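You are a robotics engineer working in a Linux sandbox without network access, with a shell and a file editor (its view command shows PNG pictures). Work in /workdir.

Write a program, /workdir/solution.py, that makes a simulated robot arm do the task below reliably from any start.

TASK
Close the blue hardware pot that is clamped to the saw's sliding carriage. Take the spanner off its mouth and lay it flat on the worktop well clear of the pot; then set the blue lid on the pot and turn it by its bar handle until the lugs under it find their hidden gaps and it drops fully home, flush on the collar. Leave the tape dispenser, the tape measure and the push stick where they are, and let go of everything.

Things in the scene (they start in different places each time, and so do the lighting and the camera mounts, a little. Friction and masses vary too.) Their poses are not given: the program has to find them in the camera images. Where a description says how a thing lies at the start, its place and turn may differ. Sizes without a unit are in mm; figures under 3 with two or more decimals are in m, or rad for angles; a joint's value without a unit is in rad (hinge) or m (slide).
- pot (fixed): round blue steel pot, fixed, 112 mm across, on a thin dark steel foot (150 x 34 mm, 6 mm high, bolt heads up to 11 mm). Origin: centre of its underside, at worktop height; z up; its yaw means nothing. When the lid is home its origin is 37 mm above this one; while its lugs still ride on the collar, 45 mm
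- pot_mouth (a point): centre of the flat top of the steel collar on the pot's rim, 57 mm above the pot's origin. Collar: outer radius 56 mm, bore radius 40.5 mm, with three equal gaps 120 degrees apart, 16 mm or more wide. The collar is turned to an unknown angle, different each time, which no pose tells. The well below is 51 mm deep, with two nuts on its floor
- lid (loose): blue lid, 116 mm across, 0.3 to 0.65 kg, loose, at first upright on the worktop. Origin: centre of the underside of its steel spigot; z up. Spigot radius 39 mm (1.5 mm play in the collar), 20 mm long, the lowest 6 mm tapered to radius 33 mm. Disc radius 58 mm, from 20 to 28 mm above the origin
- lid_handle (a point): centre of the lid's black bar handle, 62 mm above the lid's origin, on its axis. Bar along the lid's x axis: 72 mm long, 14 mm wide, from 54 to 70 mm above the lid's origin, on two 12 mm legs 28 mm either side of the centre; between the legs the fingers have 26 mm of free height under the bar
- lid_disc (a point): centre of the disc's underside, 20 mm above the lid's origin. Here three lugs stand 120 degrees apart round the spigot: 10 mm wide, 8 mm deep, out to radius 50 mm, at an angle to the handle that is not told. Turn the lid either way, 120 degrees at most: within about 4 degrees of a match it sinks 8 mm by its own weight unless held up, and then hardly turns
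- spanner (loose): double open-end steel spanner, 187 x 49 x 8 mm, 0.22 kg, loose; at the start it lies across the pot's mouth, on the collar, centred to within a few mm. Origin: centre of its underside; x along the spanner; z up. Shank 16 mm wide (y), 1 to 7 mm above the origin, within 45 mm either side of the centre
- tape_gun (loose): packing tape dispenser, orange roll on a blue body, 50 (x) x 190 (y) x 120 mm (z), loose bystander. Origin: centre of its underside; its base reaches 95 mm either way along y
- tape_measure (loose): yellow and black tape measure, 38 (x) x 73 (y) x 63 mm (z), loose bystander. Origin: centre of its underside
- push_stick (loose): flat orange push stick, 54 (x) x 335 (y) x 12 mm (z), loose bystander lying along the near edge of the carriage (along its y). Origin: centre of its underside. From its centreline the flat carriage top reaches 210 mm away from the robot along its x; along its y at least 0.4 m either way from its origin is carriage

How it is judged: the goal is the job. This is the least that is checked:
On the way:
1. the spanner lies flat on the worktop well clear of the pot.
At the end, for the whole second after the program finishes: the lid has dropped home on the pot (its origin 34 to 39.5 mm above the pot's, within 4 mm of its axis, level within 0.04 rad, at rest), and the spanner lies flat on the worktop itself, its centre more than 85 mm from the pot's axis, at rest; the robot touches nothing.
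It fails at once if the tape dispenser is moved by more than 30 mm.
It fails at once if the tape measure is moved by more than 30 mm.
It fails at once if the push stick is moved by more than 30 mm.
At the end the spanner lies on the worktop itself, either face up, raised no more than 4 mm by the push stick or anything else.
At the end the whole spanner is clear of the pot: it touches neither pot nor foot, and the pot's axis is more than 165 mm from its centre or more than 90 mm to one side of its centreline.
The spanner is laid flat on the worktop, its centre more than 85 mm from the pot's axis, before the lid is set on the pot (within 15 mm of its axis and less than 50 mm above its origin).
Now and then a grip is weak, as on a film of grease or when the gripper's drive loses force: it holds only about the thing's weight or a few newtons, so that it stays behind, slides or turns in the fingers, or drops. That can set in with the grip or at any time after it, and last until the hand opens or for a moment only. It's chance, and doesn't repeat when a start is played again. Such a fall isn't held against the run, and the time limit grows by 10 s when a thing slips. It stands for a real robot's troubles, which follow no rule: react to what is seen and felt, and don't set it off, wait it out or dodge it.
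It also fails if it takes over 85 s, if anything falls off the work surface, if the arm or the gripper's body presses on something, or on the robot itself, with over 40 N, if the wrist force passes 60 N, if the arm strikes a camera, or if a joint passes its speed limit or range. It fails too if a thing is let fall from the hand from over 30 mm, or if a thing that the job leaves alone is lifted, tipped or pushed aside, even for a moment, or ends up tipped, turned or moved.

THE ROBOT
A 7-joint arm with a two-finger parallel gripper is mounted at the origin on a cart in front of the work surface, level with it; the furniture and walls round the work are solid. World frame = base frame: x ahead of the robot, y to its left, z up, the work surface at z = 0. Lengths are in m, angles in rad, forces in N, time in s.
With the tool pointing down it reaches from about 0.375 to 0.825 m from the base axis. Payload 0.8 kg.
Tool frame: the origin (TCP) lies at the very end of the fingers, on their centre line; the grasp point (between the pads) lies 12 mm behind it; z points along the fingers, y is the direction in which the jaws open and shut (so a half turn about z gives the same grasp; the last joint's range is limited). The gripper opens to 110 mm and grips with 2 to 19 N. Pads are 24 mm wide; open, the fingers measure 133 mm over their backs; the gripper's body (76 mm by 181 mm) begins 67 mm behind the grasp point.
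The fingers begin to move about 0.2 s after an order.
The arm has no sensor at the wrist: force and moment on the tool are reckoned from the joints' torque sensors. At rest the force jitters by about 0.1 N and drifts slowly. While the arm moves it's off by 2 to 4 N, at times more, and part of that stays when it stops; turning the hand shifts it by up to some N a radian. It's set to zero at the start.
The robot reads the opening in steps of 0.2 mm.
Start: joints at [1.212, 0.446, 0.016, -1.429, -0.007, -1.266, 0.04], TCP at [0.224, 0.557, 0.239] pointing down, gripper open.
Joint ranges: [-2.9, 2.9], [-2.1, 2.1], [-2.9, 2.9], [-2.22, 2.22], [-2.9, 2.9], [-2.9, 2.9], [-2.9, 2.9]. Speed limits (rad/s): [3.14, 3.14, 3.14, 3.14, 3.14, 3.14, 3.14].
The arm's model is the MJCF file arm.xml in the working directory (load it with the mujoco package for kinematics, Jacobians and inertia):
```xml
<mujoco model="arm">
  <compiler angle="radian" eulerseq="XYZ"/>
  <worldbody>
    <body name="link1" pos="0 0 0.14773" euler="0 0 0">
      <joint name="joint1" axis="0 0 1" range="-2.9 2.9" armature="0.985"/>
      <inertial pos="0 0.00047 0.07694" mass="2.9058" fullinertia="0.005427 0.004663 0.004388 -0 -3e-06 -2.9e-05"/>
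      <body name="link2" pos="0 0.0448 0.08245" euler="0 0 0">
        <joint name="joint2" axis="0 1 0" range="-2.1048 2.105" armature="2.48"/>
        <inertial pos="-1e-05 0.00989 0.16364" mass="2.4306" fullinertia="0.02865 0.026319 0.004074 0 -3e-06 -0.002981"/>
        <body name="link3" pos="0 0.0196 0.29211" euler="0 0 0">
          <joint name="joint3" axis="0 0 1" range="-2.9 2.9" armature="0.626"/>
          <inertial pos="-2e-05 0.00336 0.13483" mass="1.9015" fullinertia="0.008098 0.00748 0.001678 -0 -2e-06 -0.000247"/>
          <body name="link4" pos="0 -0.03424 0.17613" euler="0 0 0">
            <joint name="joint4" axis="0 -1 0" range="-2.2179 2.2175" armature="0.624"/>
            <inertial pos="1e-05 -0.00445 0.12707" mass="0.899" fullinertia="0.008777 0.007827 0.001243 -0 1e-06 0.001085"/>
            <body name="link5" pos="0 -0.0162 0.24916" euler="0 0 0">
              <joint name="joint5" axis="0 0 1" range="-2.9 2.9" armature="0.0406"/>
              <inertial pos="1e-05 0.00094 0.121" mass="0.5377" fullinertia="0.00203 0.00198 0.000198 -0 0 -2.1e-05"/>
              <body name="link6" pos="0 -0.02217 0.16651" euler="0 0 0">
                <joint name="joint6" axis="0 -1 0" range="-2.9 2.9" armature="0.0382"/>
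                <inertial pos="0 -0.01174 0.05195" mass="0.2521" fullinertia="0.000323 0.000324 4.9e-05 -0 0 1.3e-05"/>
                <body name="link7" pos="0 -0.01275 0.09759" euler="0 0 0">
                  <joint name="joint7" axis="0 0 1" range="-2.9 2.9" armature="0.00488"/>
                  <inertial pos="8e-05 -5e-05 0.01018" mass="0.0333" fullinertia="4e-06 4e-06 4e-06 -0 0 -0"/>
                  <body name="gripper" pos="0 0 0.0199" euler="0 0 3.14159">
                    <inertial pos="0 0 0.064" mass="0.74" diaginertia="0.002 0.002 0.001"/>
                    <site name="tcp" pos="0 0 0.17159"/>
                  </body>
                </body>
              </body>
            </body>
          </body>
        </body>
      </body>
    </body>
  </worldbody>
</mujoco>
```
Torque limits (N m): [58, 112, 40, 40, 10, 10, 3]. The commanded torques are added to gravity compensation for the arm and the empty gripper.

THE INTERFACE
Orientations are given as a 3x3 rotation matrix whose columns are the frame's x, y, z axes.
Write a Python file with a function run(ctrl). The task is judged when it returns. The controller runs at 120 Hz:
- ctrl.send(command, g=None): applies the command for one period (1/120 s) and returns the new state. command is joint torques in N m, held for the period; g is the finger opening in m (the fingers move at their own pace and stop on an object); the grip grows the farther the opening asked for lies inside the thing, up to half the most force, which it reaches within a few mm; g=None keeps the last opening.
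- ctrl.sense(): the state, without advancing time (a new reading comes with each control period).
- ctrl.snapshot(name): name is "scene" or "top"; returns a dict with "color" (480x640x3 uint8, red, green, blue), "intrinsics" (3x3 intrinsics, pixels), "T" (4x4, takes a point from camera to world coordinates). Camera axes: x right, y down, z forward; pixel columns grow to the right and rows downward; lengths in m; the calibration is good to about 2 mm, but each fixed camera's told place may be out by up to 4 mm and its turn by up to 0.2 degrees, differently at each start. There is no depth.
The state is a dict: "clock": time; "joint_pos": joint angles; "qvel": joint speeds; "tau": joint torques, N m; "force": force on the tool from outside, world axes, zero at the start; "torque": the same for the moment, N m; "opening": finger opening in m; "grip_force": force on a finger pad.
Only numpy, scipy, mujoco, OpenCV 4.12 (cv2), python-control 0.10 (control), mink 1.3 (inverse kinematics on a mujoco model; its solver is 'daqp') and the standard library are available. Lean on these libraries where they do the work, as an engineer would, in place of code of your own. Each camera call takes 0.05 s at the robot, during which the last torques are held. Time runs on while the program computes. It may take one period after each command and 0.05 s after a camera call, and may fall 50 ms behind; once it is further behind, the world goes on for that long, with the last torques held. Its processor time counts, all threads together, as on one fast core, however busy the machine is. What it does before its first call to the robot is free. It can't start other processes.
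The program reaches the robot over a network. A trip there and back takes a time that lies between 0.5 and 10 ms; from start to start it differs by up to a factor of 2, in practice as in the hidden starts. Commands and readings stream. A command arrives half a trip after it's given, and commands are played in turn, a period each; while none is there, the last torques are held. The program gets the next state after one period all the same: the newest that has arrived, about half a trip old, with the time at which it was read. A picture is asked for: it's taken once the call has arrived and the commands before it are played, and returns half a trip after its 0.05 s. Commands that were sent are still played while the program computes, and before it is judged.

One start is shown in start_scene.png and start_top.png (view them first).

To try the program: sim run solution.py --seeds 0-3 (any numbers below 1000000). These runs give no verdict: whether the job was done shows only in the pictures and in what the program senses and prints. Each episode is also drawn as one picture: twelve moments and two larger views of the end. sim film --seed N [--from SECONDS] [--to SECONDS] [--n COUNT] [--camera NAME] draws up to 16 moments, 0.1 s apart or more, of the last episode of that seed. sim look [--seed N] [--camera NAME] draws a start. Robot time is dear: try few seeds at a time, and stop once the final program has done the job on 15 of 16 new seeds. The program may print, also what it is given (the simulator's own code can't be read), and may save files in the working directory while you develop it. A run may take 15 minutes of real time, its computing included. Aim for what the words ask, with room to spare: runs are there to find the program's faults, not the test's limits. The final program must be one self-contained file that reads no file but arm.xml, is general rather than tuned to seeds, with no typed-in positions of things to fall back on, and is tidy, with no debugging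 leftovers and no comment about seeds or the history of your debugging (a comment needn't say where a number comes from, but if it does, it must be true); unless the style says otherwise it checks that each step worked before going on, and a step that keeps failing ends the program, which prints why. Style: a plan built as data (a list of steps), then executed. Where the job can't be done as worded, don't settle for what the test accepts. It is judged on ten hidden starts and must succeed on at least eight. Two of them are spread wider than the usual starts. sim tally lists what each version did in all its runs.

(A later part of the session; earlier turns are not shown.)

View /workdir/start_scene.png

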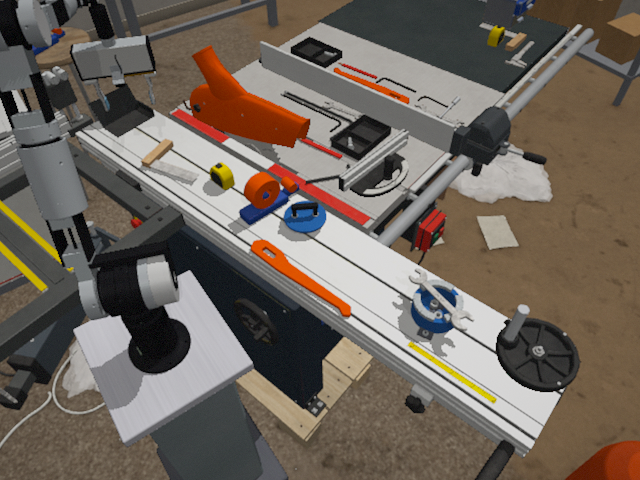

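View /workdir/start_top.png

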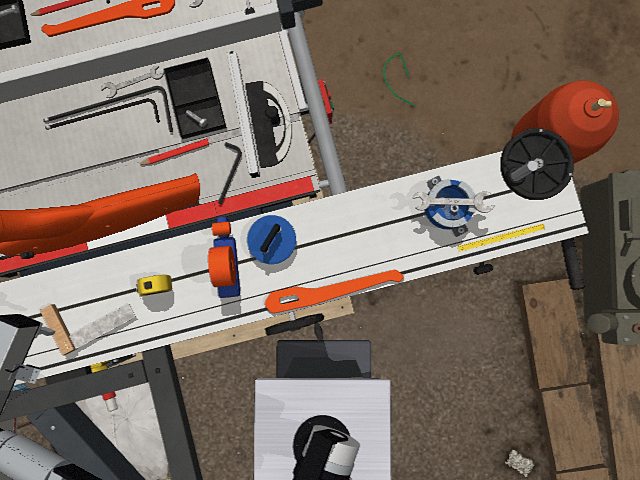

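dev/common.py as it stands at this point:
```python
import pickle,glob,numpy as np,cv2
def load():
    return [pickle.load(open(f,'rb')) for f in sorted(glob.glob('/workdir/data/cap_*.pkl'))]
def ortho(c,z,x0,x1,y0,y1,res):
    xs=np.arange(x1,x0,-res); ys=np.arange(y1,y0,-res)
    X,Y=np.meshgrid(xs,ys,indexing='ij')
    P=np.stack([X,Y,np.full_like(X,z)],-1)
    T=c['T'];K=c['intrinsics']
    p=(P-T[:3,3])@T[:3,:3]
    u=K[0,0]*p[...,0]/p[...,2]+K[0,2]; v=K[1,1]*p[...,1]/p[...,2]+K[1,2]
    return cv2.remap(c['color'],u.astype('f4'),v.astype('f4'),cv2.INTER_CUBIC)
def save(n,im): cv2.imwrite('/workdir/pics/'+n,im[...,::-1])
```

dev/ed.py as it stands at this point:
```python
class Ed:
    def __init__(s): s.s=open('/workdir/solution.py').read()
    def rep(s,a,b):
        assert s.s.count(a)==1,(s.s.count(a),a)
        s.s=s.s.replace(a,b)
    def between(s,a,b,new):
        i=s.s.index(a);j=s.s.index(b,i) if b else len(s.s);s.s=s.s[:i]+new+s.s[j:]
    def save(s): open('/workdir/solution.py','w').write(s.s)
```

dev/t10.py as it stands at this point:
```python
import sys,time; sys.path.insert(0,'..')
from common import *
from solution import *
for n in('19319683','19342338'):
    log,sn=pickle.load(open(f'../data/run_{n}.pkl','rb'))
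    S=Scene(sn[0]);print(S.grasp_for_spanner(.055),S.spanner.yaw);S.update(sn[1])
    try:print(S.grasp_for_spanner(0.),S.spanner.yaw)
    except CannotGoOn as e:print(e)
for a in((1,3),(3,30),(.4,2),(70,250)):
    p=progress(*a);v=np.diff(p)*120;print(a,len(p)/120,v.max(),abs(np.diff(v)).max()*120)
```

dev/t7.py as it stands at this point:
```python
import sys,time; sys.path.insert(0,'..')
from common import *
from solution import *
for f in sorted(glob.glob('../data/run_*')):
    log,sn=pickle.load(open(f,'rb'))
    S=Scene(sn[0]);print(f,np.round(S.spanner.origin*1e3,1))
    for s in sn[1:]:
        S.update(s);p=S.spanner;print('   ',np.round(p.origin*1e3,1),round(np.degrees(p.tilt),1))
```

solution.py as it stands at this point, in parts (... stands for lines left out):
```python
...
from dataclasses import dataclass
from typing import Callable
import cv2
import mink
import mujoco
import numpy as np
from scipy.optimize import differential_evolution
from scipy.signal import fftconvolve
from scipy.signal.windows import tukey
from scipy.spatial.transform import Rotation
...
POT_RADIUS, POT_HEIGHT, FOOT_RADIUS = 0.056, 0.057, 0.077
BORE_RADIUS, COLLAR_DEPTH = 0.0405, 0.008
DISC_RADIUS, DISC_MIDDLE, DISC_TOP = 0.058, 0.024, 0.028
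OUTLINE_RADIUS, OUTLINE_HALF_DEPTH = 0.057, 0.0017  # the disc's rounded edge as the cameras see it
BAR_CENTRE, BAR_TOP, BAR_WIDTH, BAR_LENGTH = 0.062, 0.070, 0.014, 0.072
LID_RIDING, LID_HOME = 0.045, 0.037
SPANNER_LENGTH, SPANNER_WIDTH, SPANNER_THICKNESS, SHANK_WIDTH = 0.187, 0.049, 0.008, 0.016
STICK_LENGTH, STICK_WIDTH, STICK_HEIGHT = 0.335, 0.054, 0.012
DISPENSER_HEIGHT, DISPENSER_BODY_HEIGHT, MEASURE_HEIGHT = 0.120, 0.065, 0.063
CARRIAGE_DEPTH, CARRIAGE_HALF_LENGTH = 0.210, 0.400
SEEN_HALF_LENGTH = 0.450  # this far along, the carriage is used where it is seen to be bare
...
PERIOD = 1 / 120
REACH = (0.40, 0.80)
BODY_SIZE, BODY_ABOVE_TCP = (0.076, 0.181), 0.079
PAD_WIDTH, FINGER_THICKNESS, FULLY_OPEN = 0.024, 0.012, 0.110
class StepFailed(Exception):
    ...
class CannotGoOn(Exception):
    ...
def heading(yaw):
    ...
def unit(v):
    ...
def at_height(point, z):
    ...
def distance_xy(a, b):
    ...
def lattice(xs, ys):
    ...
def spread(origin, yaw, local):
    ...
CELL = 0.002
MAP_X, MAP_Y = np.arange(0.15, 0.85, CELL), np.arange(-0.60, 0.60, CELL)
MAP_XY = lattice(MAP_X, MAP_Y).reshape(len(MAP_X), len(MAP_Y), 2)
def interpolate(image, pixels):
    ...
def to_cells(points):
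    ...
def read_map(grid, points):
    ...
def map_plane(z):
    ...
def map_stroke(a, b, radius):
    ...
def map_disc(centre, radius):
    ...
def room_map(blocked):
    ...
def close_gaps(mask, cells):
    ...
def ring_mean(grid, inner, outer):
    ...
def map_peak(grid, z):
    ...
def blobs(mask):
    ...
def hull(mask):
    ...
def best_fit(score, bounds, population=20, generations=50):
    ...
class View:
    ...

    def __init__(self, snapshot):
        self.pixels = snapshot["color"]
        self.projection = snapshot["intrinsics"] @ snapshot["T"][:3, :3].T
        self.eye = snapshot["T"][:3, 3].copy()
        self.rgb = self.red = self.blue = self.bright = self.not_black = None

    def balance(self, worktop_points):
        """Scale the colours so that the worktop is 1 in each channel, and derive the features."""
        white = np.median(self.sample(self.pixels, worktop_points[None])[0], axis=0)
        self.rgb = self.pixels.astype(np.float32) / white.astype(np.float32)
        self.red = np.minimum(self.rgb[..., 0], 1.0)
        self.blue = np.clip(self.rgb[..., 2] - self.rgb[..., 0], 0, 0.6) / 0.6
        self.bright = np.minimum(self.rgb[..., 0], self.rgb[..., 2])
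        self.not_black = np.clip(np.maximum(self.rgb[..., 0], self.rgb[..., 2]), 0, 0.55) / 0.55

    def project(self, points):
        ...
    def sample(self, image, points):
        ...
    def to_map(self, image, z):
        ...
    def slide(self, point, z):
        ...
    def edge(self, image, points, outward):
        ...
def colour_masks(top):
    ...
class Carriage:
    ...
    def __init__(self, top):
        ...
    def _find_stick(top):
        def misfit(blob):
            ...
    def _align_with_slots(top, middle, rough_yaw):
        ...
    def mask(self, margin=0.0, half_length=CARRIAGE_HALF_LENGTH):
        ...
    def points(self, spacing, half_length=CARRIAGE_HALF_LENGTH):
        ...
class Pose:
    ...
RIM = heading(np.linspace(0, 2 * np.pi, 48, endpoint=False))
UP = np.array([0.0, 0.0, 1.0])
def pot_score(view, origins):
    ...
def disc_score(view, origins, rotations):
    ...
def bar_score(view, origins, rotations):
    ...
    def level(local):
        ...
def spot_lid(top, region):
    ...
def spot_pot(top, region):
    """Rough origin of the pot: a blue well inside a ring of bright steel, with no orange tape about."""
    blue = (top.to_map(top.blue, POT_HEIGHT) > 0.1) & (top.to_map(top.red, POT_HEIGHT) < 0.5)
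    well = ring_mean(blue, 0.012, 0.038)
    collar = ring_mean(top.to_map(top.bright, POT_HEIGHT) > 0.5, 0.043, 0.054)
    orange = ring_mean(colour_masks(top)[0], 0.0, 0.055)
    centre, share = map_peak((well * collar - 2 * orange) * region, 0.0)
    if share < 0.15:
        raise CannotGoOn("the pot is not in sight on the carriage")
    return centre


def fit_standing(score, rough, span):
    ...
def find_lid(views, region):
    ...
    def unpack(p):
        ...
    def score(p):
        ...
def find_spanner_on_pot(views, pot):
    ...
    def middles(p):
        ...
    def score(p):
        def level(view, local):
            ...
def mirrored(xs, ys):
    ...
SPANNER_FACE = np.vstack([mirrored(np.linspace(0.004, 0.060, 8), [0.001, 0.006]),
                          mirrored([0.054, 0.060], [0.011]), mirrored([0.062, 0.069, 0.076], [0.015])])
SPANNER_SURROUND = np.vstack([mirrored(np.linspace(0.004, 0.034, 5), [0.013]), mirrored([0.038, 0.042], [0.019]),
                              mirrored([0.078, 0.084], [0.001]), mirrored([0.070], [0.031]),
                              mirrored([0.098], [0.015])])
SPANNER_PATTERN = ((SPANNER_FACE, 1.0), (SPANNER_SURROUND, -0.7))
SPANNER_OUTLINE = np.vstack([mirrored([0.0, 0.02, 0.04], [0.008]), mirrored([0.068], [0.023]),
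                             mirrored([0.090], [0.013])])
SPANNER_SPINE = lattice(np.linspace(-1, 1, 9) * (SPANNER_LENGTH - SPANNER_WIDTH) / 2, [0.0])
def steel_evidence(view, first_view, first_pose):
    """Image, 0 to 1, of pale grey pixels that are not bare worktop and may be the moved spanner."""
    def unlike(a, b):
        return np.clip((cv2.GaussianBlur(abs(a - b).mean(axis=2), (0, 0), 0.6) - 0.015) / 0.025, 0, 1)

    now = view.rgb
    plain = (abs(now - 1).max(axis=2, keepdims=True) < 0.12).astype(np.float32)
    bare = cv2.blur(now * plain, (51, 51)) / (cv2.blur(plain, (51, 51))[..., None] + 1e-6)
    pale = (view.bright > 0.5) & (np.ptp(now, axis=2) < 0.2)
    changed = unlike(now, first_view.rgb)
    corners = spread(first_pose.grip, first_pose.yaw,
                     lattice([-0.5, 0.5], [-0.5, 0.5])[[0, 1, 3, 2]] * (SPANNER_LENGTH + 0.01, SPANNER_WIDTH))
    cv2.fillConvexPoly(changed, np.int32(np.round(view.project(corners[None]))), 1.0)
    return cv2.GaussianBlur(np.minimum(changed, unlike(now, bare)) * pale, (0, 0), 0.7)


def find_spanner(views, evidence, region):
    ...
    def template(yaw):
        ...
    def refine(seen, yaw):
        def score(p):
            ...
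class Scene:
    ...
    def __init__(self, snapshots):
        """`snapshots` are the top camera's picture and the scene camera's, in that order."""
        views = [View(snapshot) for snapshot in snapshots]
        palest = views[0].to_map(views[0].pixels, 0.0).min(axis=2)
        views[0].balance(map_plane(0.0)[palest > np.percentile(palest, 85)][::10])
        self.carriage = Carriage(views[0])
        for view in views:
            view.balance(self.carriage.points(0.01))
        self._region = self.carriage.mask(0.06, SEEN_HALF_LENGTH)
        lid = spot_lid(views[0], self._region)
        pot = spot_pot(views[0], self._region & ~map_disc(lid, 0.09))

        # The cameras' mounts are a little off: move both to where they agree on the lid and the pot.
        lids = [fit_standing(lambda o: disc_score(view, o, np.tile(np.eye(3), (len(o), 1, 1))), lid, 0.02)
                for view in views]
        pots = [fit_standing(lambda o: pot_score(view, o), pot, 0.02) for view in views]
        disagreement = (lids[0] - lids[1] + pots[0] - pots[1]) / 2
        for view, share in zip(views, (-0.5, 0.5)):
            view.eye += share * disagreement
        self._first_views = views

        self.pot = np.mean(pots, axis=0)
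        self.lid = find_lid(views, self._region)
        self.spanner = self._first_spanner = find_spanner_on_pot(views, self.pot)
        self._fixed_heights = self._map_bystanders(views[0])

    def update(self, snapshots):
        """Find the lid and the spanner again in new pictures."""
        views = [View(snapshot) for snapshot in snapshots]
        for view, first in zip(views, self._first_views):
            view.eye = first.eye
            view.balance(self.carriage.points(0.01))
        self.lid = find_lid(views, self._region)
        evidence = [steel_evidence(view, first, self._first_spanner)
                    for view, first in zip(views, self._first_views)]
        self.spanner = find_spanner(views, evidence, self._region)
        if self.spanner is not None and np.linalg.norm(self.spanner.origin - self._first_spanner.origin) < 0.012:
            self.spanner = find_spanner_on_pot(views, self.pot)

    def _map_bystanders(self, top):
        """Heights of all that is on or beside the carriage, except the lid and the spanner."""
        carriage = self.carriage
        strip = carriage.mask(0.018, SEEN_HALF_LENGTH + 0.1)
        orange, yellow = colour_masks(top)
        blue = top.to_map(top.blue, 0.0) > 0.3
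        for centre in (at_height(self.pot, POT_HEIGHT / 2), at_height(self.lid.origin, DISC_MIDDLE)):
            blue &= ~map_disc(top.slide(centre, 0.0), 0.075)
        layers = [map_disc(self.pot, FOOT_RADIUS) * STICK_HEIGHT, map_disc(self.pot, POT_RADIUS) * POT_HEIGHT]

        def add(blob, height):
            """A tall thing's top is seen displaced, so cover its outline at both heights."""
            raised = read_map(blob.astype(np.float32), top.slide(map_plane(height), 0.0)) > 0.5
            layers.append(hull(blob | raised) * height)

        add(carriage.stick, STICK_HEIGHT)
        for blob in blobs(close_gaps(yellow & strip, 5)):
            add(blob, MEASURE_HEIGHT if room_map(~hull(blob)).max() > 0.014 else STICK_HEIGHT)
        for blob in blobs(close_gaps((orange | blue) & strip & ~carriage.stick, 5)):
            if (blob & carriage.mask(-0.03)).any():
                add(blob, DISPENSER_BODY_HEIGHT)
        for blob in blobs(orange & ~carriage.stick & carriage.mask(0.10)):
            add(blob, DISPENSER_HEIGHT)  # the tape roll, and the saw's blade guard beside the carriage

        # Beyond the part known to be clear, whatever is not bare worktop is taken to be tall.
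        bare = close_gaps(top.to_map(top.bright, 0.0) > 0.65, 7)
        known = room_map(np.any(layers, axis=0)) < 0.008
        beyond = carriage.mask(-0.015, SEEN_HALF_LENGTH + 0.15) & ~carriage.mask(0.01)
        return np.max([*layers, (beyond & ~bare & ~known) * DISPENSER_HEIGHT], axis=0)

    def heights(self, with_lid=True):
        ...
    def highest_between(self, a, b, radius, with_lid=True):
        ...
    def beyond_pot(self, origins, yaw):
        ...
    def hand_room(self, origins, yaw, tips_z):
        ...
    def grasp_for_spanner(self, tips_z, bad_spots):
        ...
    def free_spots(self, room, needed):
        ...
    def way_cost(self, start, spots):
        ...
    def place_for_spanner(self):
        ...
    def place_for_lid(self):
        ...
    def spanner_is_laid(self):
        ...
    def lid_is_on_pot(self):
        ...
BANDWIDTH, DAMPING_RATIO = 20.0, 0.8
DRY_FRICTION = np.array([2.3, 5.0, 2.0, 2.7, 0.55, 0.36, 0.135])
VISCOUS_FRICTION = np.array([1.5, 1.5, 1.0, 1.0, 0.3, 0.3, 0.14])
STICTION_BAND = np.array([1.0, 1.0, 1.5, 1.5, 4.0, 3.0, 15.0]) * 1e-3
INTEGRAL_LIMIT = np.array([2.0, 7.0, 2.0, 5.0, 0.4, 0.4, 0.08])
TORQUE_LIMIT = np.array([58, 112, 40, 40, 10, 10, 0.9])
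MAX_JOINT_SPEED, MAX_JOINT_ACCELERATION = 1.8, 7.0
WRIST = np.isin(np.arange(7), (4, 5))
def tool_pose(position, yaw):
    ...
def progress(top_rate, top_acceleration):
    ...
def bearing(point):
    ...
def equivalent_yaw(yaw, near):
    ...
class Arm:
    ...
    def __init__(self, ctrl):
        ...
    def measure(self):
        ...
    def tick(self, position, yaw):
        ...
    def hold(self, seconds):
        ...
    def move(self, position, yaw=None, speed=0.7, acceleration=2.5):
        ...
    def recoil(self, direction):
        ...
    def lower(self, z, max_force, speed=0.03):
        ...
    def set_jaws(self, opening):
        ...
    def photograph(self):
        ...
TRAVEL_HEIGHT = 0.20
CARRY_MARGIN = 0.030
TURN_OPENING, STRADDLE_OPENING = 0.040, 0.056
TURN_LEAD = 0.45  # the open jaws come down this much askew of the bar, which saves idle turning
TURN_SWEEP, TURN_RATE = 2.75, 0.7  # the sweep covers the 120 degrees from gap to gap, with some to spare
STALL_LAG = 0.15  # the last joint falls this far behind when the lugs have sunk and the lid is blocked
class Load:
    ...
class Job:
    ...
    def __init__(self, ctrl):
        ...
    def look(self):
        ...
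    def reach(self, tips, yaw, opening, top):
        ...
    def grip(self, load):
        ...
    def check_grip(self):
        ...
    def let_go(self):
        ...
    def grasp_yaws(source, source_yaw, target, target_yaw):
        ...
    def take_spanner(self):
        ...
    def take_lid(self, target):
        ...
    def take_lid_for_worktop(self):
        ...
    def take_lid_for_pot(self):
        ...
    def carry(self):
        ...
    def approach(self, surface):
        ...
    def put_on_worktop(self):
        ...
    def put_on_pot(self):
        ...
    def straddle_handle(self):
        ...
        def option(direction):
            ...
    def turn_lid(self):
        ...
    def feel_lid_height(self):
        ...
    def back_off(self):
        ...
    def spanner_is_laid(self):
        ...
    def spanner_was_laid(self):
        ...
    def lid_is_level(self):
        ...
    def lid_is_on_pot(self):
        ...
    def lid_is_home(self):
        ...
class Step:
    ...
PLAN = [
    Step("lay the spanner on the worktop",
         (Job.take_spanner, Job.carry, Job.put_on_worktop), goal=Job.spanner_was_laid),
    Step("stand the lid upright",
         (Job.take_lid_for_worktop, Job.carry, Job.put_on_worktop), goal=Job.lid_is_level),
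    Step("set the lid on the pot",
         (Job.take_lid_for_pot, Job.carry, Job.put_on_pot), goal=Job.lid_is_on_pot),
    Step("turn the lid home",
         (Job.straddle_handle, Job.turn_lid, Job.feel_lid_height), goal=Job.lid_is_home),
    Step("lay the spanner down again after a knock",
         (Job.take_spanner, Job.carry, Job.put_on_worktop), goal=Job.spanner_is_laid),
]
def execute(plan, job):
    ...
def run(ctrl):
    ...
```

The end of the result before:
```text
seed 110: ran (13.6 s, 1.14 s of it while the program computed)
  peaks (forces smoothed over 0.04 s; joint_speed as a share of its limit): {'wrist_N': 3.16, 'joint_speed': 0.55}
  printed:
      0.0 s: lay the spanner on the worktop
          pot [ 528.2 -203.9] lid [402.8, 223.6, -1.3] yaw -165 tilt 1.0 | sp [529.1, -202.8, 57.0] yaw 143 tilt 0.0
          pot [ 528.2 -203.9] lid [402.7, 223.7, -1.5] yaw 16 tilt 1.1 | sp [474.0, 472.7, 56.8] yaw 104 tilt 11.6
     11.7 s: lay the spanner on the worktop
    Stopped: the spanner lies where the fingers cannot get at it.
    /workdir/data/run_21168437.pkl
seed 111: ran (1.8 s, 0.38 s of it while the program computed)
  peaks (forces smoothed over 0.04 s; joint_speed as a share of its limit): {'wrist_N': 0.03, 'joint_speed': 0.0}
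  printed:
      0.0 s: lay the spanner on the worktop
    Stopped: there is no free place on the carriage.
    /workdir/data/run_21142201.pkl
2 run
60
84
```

```bash
cd /workdir/dev; cat > t14.py <<'E'
import sys,time; sys.path.insert(0,'..')
from common import *
from solution import *
log,sn=pickle.load(open('../data/run_21168437.pkl','rb'))
S=Scene(sn[0]);r=[];fl=lambda a:a[::-1,::-1][40:330]
g=lambda a:np.dstack([np.uint8(np.clip(a,0,1)*255)]*3)
rows=[]
for snap,first in zip(sn[-1],S._first_views):
    v=View(snap);v.eye=first.eye;v.balance(S.carriage.points(.01));ev=steel_evidence(v,first,S._first_spanner)
    rows.append(np.hstack([fl(v.to_map(v.pixels,0)),fl(g(v.to_map(ev,0))),fl(g(.5+4*v.to_map((v.rgb-first.rgb).mean(2),0)))]))
    print(np.median(v.sample(v.rgb-first.rgb,S.carriage.points(.01)[None])[0],0))
log,sn=pickle.load(open('../data/run_21142201.pkl','rb'))
S=Scene(sn[0]);v=S._first_views[0];o,y=colour_masks(v)
rows.append(np.hstack([fl(v.to_map(v.pixels,0)),fl(g(S.heights()/.12)),fl(np.uint8(255*np.dstack([o,y,v.to_map(v.blue,0)>.3])))]))
print(S.carriage.origin,S.carriage.yaw,S.pot,S.lid)
save('z.png',np.vstack(rows))
E
python t14.py
```

View /workdir/pics/z.png

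```text
[0.00440261 0.07176084 0.09838886]
[ 0.0753105  -0.12360579 -0.00473666]
[ 0.36423438 -0.0285557   0.        ] 0.2587611430472202 [ 0.52196269 -0.32385066  0.        ] Pose(origin=array([3.49425819e-01, 2.40379744e-01, 2.94146432e-04]), yaw=np.float64(0.655197652599198), tilt=np.float64(0.014715290613300807), grip=array([0.34922621, 0.23948953, 0.06228743]))
```

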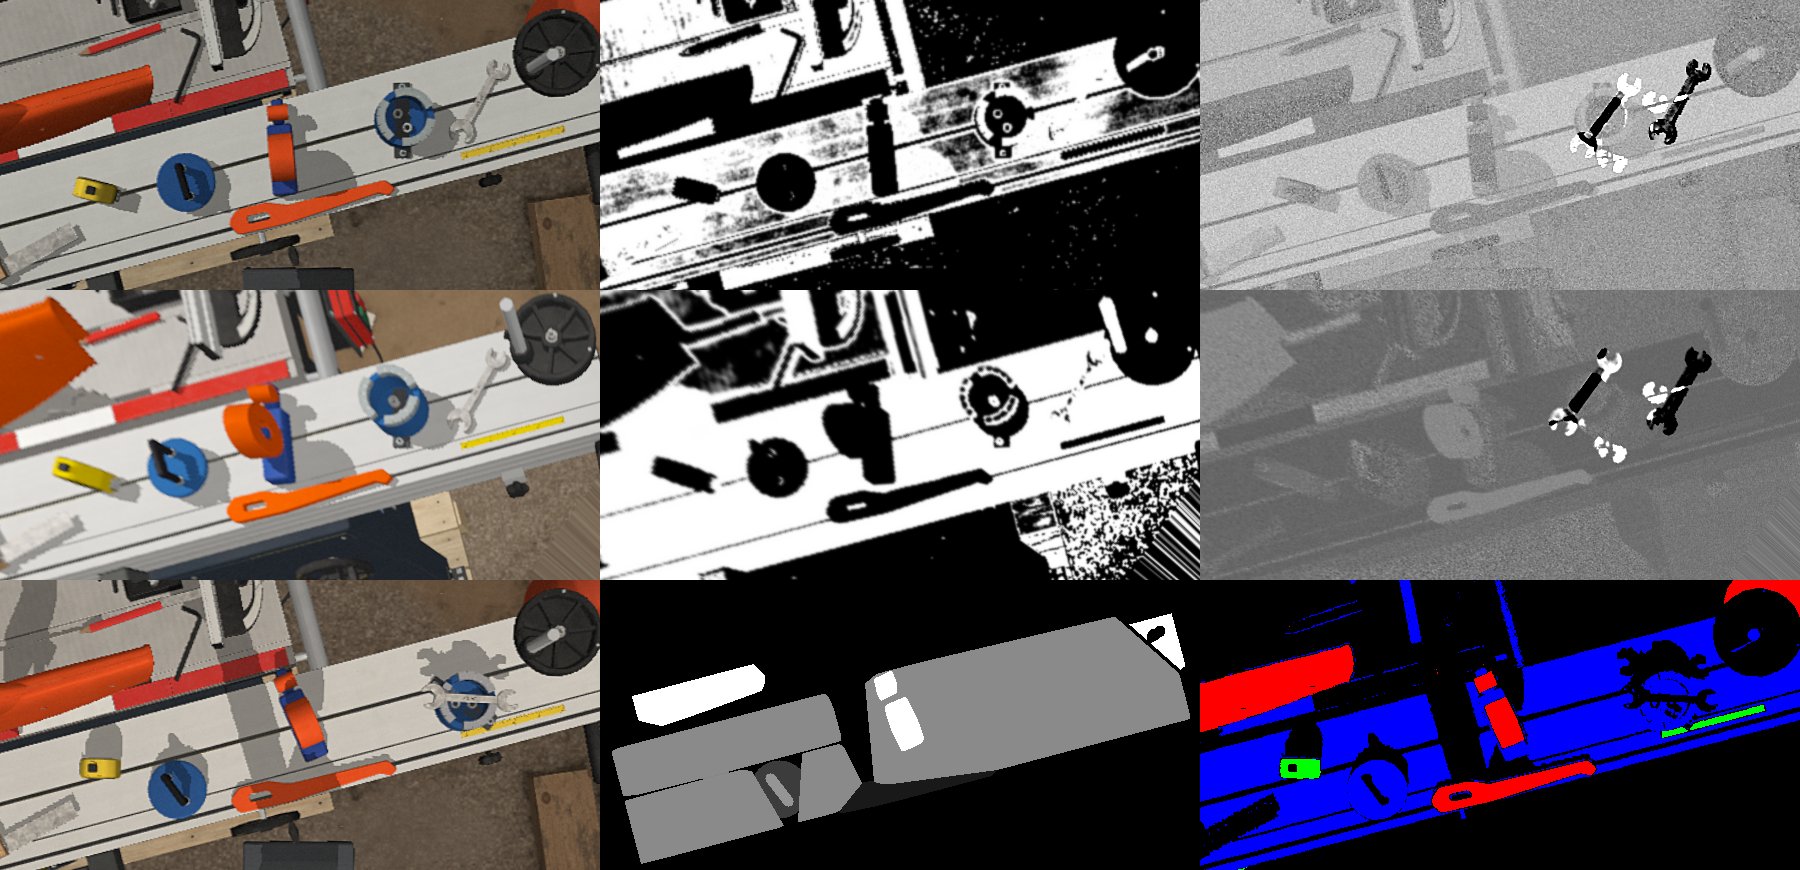

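```bash
cd /workdir/dev; python - <<'E'
from ed import Ed
e=Ed()
e.between("    def balance(self","        self.red = np",'''    def lit_white(self, points):
        """Colour of the lit worktop: that of the palest of `points`, leaving out shadows, things and glints."""
        colours = self.sample(self.pixels, points[None])[0]
        paleness = colours.min(axis=1)
        low, high = np.percentile(paleness, [75, 92])
        return colours[(paleness >= low) & (paleness <= high)].mean(axis=0)

    def balance(self, white):
        """Scale the colours so that `white` is 1 in each channel, and derive the features."""
        self.white = white
        self.rgb = (self.pixels / white).astype(np.float32)
''')
e.rep("self.rgb = self.red = self.blue","self.white = self.rgb = self.red = self.blue")
e.rep('''        palest = views[0].to_map(views[0].pixels, 0.0).min(axis=2)
        views[0].balance(map_plane(0.0)[palest > np.percentile(palest, 85)][::10])
        self.carriage = Carriage(views[0])
        for view in views:
            view.balance(self.carriage.points(0.01))
''','''        views[0].balance(views[0].lit_white(map_plane(0.0)[::5, ::5].reshape(-1, 3)))
        self.carriage = Carriage(views[0])
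        for view in views:
            view.balance(view.lit_white(self.carriage.points(0.005)))
''')
e.rep('''            view.balance(self.carriage.points(0.01))
''','''            gain = np.median((view.pixels[::4, ::4] + 1.0) / (first.pixels[::4, ::4] + 1.0), axis=(0, 1))
            view.balance(first.white * gain)
''')
e.rep("pale = (view.bright > 0.5)","pale = (view.bright > 0.4)")
e.rep("top.to_map(top.bright, POT_HEIGHT) > 0.5, 0.043","top.to_map(top.bright, POT_HEIGHT) > 0.42, 0.043")
e.rep("(top.to_map(top.red, POT_HEIGHT) < 0.5)","(top.to_map(top.red, POT_HEIGHT) < 0.45)")
e.rep("top.to_map(top.bright, 0.0) > 0.65, 7)","top.to_map(top.bright, 0.0) > 0.5, 7)")
e.save()
E
cat > t15.py <<'E'
import sys,time; sys.path.insert(0,'..')
from common import *
import solution
from solution import *
from multiprocessing import Pool
D=[[d['top'],d['scene']] for d in load()]+[pickle.load(open(f'../data/run_{n}.pkl','rb'))[1][0] for n in(21168437,21142201)]
Q=[];bf=solution.best_fit
def b2(*a,**k):
    r=bf(*a,**k);Q.append(r[1]);return r
solution.best_fit=b2
PK=[];mp=solution.map_peak
def m2(g,z):
    r=mp(g,z);PK.append((r[1],(g*~map_disc(r[0],.07)).max()));return r
solution.map_peak=m2
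def one(k):
    Q.clear();PK.clear()
    try:
        S=Scene(D[k]);o,yaw=S.place_for_spanner();gr=S.grasp_for_spanner(.055,[])
    except CannotGoOn as e: return f'{k} FAIL {e}',np.zeros((210,470,3),'u1'),None
    V=S._first_views;v=V[0];im=v.to_map(v.pixels,0).copy();H=S.heights()
    for h,c in((0.001,(0,255,0)),(0.05,(255,0,255)),(0.1,(255,0,0))):
        cv2.drawContours(im,cv2.findContours((H>h).astype('u1'),cv2.RETR_LIST,cv2.CHAIN_APPROX_NONE)[0],-1,c,1)
    for sz,c in(((.187,.049),(0,0,0)),(BODY_SIZE,(128,128,255))):
        cv2.polylines(im,[np.int32(to_cells(spread(o,yaw,lattice([-.5,.5],[-.5,.5])[[0,1,3,2]]*sz)))],True,c,1)
    P=v.slide(spread(S.spanner.grip,S.spanner.yaw,SPANNER_SPINE[[0,-1]]),0.);cv2.polylines(im,[np.int32(to_cells(P))],False,(255,0,0),1)
    room=read_map(room_map(H>0),spread(o[None],yaw,SPANNER_SPINE)).min()-.0245
    g=lattice(np.linspace(-.02,.02,41),np.linspace(-.02,.02,41));oo=S.pot+np.pad(g,((0,0),(0,1)));ra=[];P=[]
    for w in V:
        sc=pot_score(w,oo);b=sc.argmax();ra.append(sc[distance_xy(oo,oo[b])>.007].max()/sc[b]);P.append(oo[b])
    row=[*PK[0],*PK[1],Q[4],Q[5],*ra,distance_xy(*P)*1e3,S.lid.origin[2]*1e3,np.degrees(S.lid.tilt),np.degrees(S.carriage.yaw),S.carriage.origin[0]*1e3,S.carriage.origin[1]*1e3,room*1e3,gr[0],gr[1]-S.spanner.yaw,distance_xy(S.spanner.origin,S.pot)*1e3]
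    t=im[::-1,::-1][80:290,60:530].copy();cv2.putText(t,str(k),(4,18),0,.6,(0,255,0),2)
    return '',t,row
with Pool(4) as p:R=p.map(one,range(len(D)))
print([r[0] for r in R if r[0]])
A=np.array([r[2] for r in R if r[2]])
for n,c in zip('lidspot lid2nd potspot pot2nd lidq spq ratio0 ratio1 dpot lidz tilt yaw cx cy room shift skew spoff'.split(),A.T):print(f'{n:8s} min {c.min():.2f} ({c.argmin()}) med {np.median(c):.2f} max {c.max():.2f} ({c.argmax()})')
T=[r[1] for r in R[24:]];T+=[T[0]*0]*2
for j in range(2):save(f'm{j}.png',np.vstack([np.hstack(T[i:i+4]) for i in range(32*j,32*j+32,4)]))
E
OMP_NUM_THREADS=1 python t15.py
cat > t7.py <<'E'
import sys,time; sys.path.insert(0,'..')
from common import *
import solution
from solution import *
from multiprocessing import Pool
Q=[];bf=solution.best_fit
def b2(*a,**k):
    r=bf(*a,**k);Q.append(r[1]);return r
solution.best_fit=b2
def one(f):
    log,sn=pickle.load(open(f,'rb'));S=Scene(sn[0]);out=f[-12:-4]
    for s in sn[1:6]:
        Q.clear()
        try:S.update(s)
        except CannotGoOn as e: out+=' | '+str(e);continue
        out+=' | q%.1f z%.0f %s lq%.1f lz%.0f %s'%(max(Q[1:3]),S.spanner.origin[2]*1e3,'LAID' if S.spanner_is_laid() else '-',Q[0],S.lid.origin[2]*1e3,'ON' if S.lid_is_on_pot() else '-')
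    return out
with Pool(4) as p:print('\n'.join(p.map(one,sorted(glob.glob('../data/run_*')))))
E
OMP_NUM_THREADS=1 python t7.py
```

View /workdir/pics/m0.png

View /workdir/pics/m1.png

```text
[]
lidspot  min 0.96 (54) med 0.99 max 1.00 (41)
lid2nd   min 0.24 (54) med 0.33 max 0.46 (2)
potspot  min 0.37 (13) med 0.54 max 0.64 (23)
pot2nd   min 0.08 (36) med 0.15 max 0.21 (66)
lidq     min 1.13 (43) med 1.80 max 2.25 (27)
spq      min 0.29 (30) med 0.56 max 0.71 (69)
ratio0   min 0.24 (15) med 0.34 max 0.50 (30)
ratio1   min 0.44 (22) med 0.56 max 0.72 (43)
dpot     min 0.00 (0) med 0.00 max 2.83 (12)
lidz     min -3.72 (15) med -1.10 max 1.09 (21)
tilt     min 0.04 (50) med 0.78 max 1.89 (23)
yaw      min 14.69 (12) med 14.96 max 15.27 (81)
cx       min 357.84 (51) med 364.83 max 373.57 (69)
cy       min -29.52 (72) med -22.86 max -13.23 (25)
room     min 14.28 (54) med 28.61 max 41.60 (79)
shift    min 0.00 (0) med 0.00 max 0.00 (0)
skew     min 0.00 (0) med 0.00 max 0.00 (0)
spoff    min 0.02 (26) med 1.35 max 7.46 (11)
18564764 | q1.5 z57 - lq1.7 lz0 - | q1.8 z-1 LAID lq1.7 lz0 - | q1.8 z-1 LAID lq1.7 lz44 ON | q1.8 z-1 LAID lq1.7 lz35 ON
18958642 | q1.3 z-5 LAID lq2.0 lz-1 - | q1.3 z-5 LAID lq1.7 lz45 ON | q1.3 z-5 LAID lq1.7 lz36 ON
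18962401 | q1.7 z2 LAID lq1.7 lz-1 - | q1.7 z-2 LAID lq1.7 lz44 ON | q1.7 z-3 LAID lq1.6 lz36 ON
18971932 | q1.7 z-3 LAID lq2.0 lz-1 - | q1.7 z-3 LAID lq2.0 lz44 ON | q1.7 z-2 LAID lq2.0 lz35 ON
19005249 | q1.4 z57 - lq2.2 lz-1 - | q1.4 z57 - lq2.2 lz-1 - | q1.7 z2 LAID lq2.2 lz-1 - | q1.7 z-3 LAID lq2.0 lz46 ON | q1.7 z-4 LAID lq2.0 lz38 ON
19218674 | q1.4 z-6 LAID lq2.1 lz-2 - | q1.4 z-6 LAID lq2.1 lz44 ON | q1.4 z-6 LAID lq2.1 lz36 ON
19224529 | q1.3 z-2 LAID lq1.9 lz-1 - | q1.3 z-2 LAID lq2.0 lz44 ON | q1.3 z-3 LAID lq1.9 lz36 ON
19225496 | q1.6 z-4 LAID lq1.7 lz-0 - | q1.6 z-3 LAID lq1.5 lz43 ON | q1.6 z-4 LAID lq1.5 lz36 ON
19241321 | q1.3 z-1 LAID lq1.6 lz-0 - | q1.3 z-1 LAID lq1.6 lz45 ON | q1.3 z-5 LAID lq1.6 lz36 ON
19319683 | q1.3 z6 - lq1.9 lz-1 -
19342338 | q1.4 z7 - lq1.7 lz-0 - | q1.4 z7 - lq1.7 lz-0 - | q1.4 z7 - lq1.7 lz-0 - | q1.4 z7 - lq1.7 lz-0 - | q1.4 z7 - lq1.7 lz-0 -
19345188 | q1.3 z-6 LAID lq1.6 lz-0 - | the lid is not in sight on the carriage
19359373 | q1.3 z-3 LAID lq2.1 lz-2 - | q1.3 z-3 LAID lq2.1 lz43 ON | q1.3 z-3 LAID lq2.1 lz36 ON
19798969 | q1.6 z-3 - lq1.5 lz-1 - | q1.6 z-4 LAID lq1.5 lz-1 - | the lid is not to be seen with its handle up
19896024 | q1.5 z-6 - lq2.1 lz0 - | q1.5 z-6 - lq2.1 lz0 - | q1.5 z-6 - lq2.1 lz0 - | q1.5 z-6 - lq2.1 lz0 - | q1.5 z-6 - lq2.1 lz0 -
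19900485 | q1.3 z-6 LAID lq2.1 lz-1 - | q1.3 z-6 LAID lq2.0 lz-1 - | q1.2 z-5 - lq1.9 lz44 ON | q1.2 z-5 - lq1.8 lz35 ON | q1.4 z-6 LAID lq1.8 lz35 ON
19908766 | q1.3 z5 - lq1.7 lz-0 - | q1.6 z-4 LAID lq1.7 lz-0 - | q1.6 z-4 LAID lq1.4 lz-1 - | q1.6 z-4 LAID lq1.4 lz44 ON | q1.6 z-4 LAID lq1.5 lz36 ON
20513966 | q1.4 z-5 LAID lq1.5 lz-2 - | q1.4 z5 LAID lq1.9 lz51 - | q1.4 z-4 LAID lq2.1 lz-0 - | q1.4 z5 LAID lq2.0 lz44 ON | q1.4 z5 LAID lq1.9 lz36 ON
20521423 | q1.7 z-3 LAID lq1.8 lz-1 - | q1.7 z-3 LAID lq1.4 lz54 - | q1.7 z-3 LAID lq1.8 lz-1 - | q1.7 z-3 LAID lq1.8 lz44 ON | q1.7 z-3 LAID lq1.8 lz36 ON
20524255 | q1.8 z-3 LAID lq1.7 lz-2 - | q1.8 z-3 LAID lq1.3 lz54 - | q1.8 z-3 LAID lq1.7 lz-1 - | q1.8 z-3 LAID lq1.6 lz45 ON | q1.8 z-3 LAID lq1.6 lz37 ON
21142201
21168437 | q1.5 z-5 LAID lq1.9 lz-1 -
```

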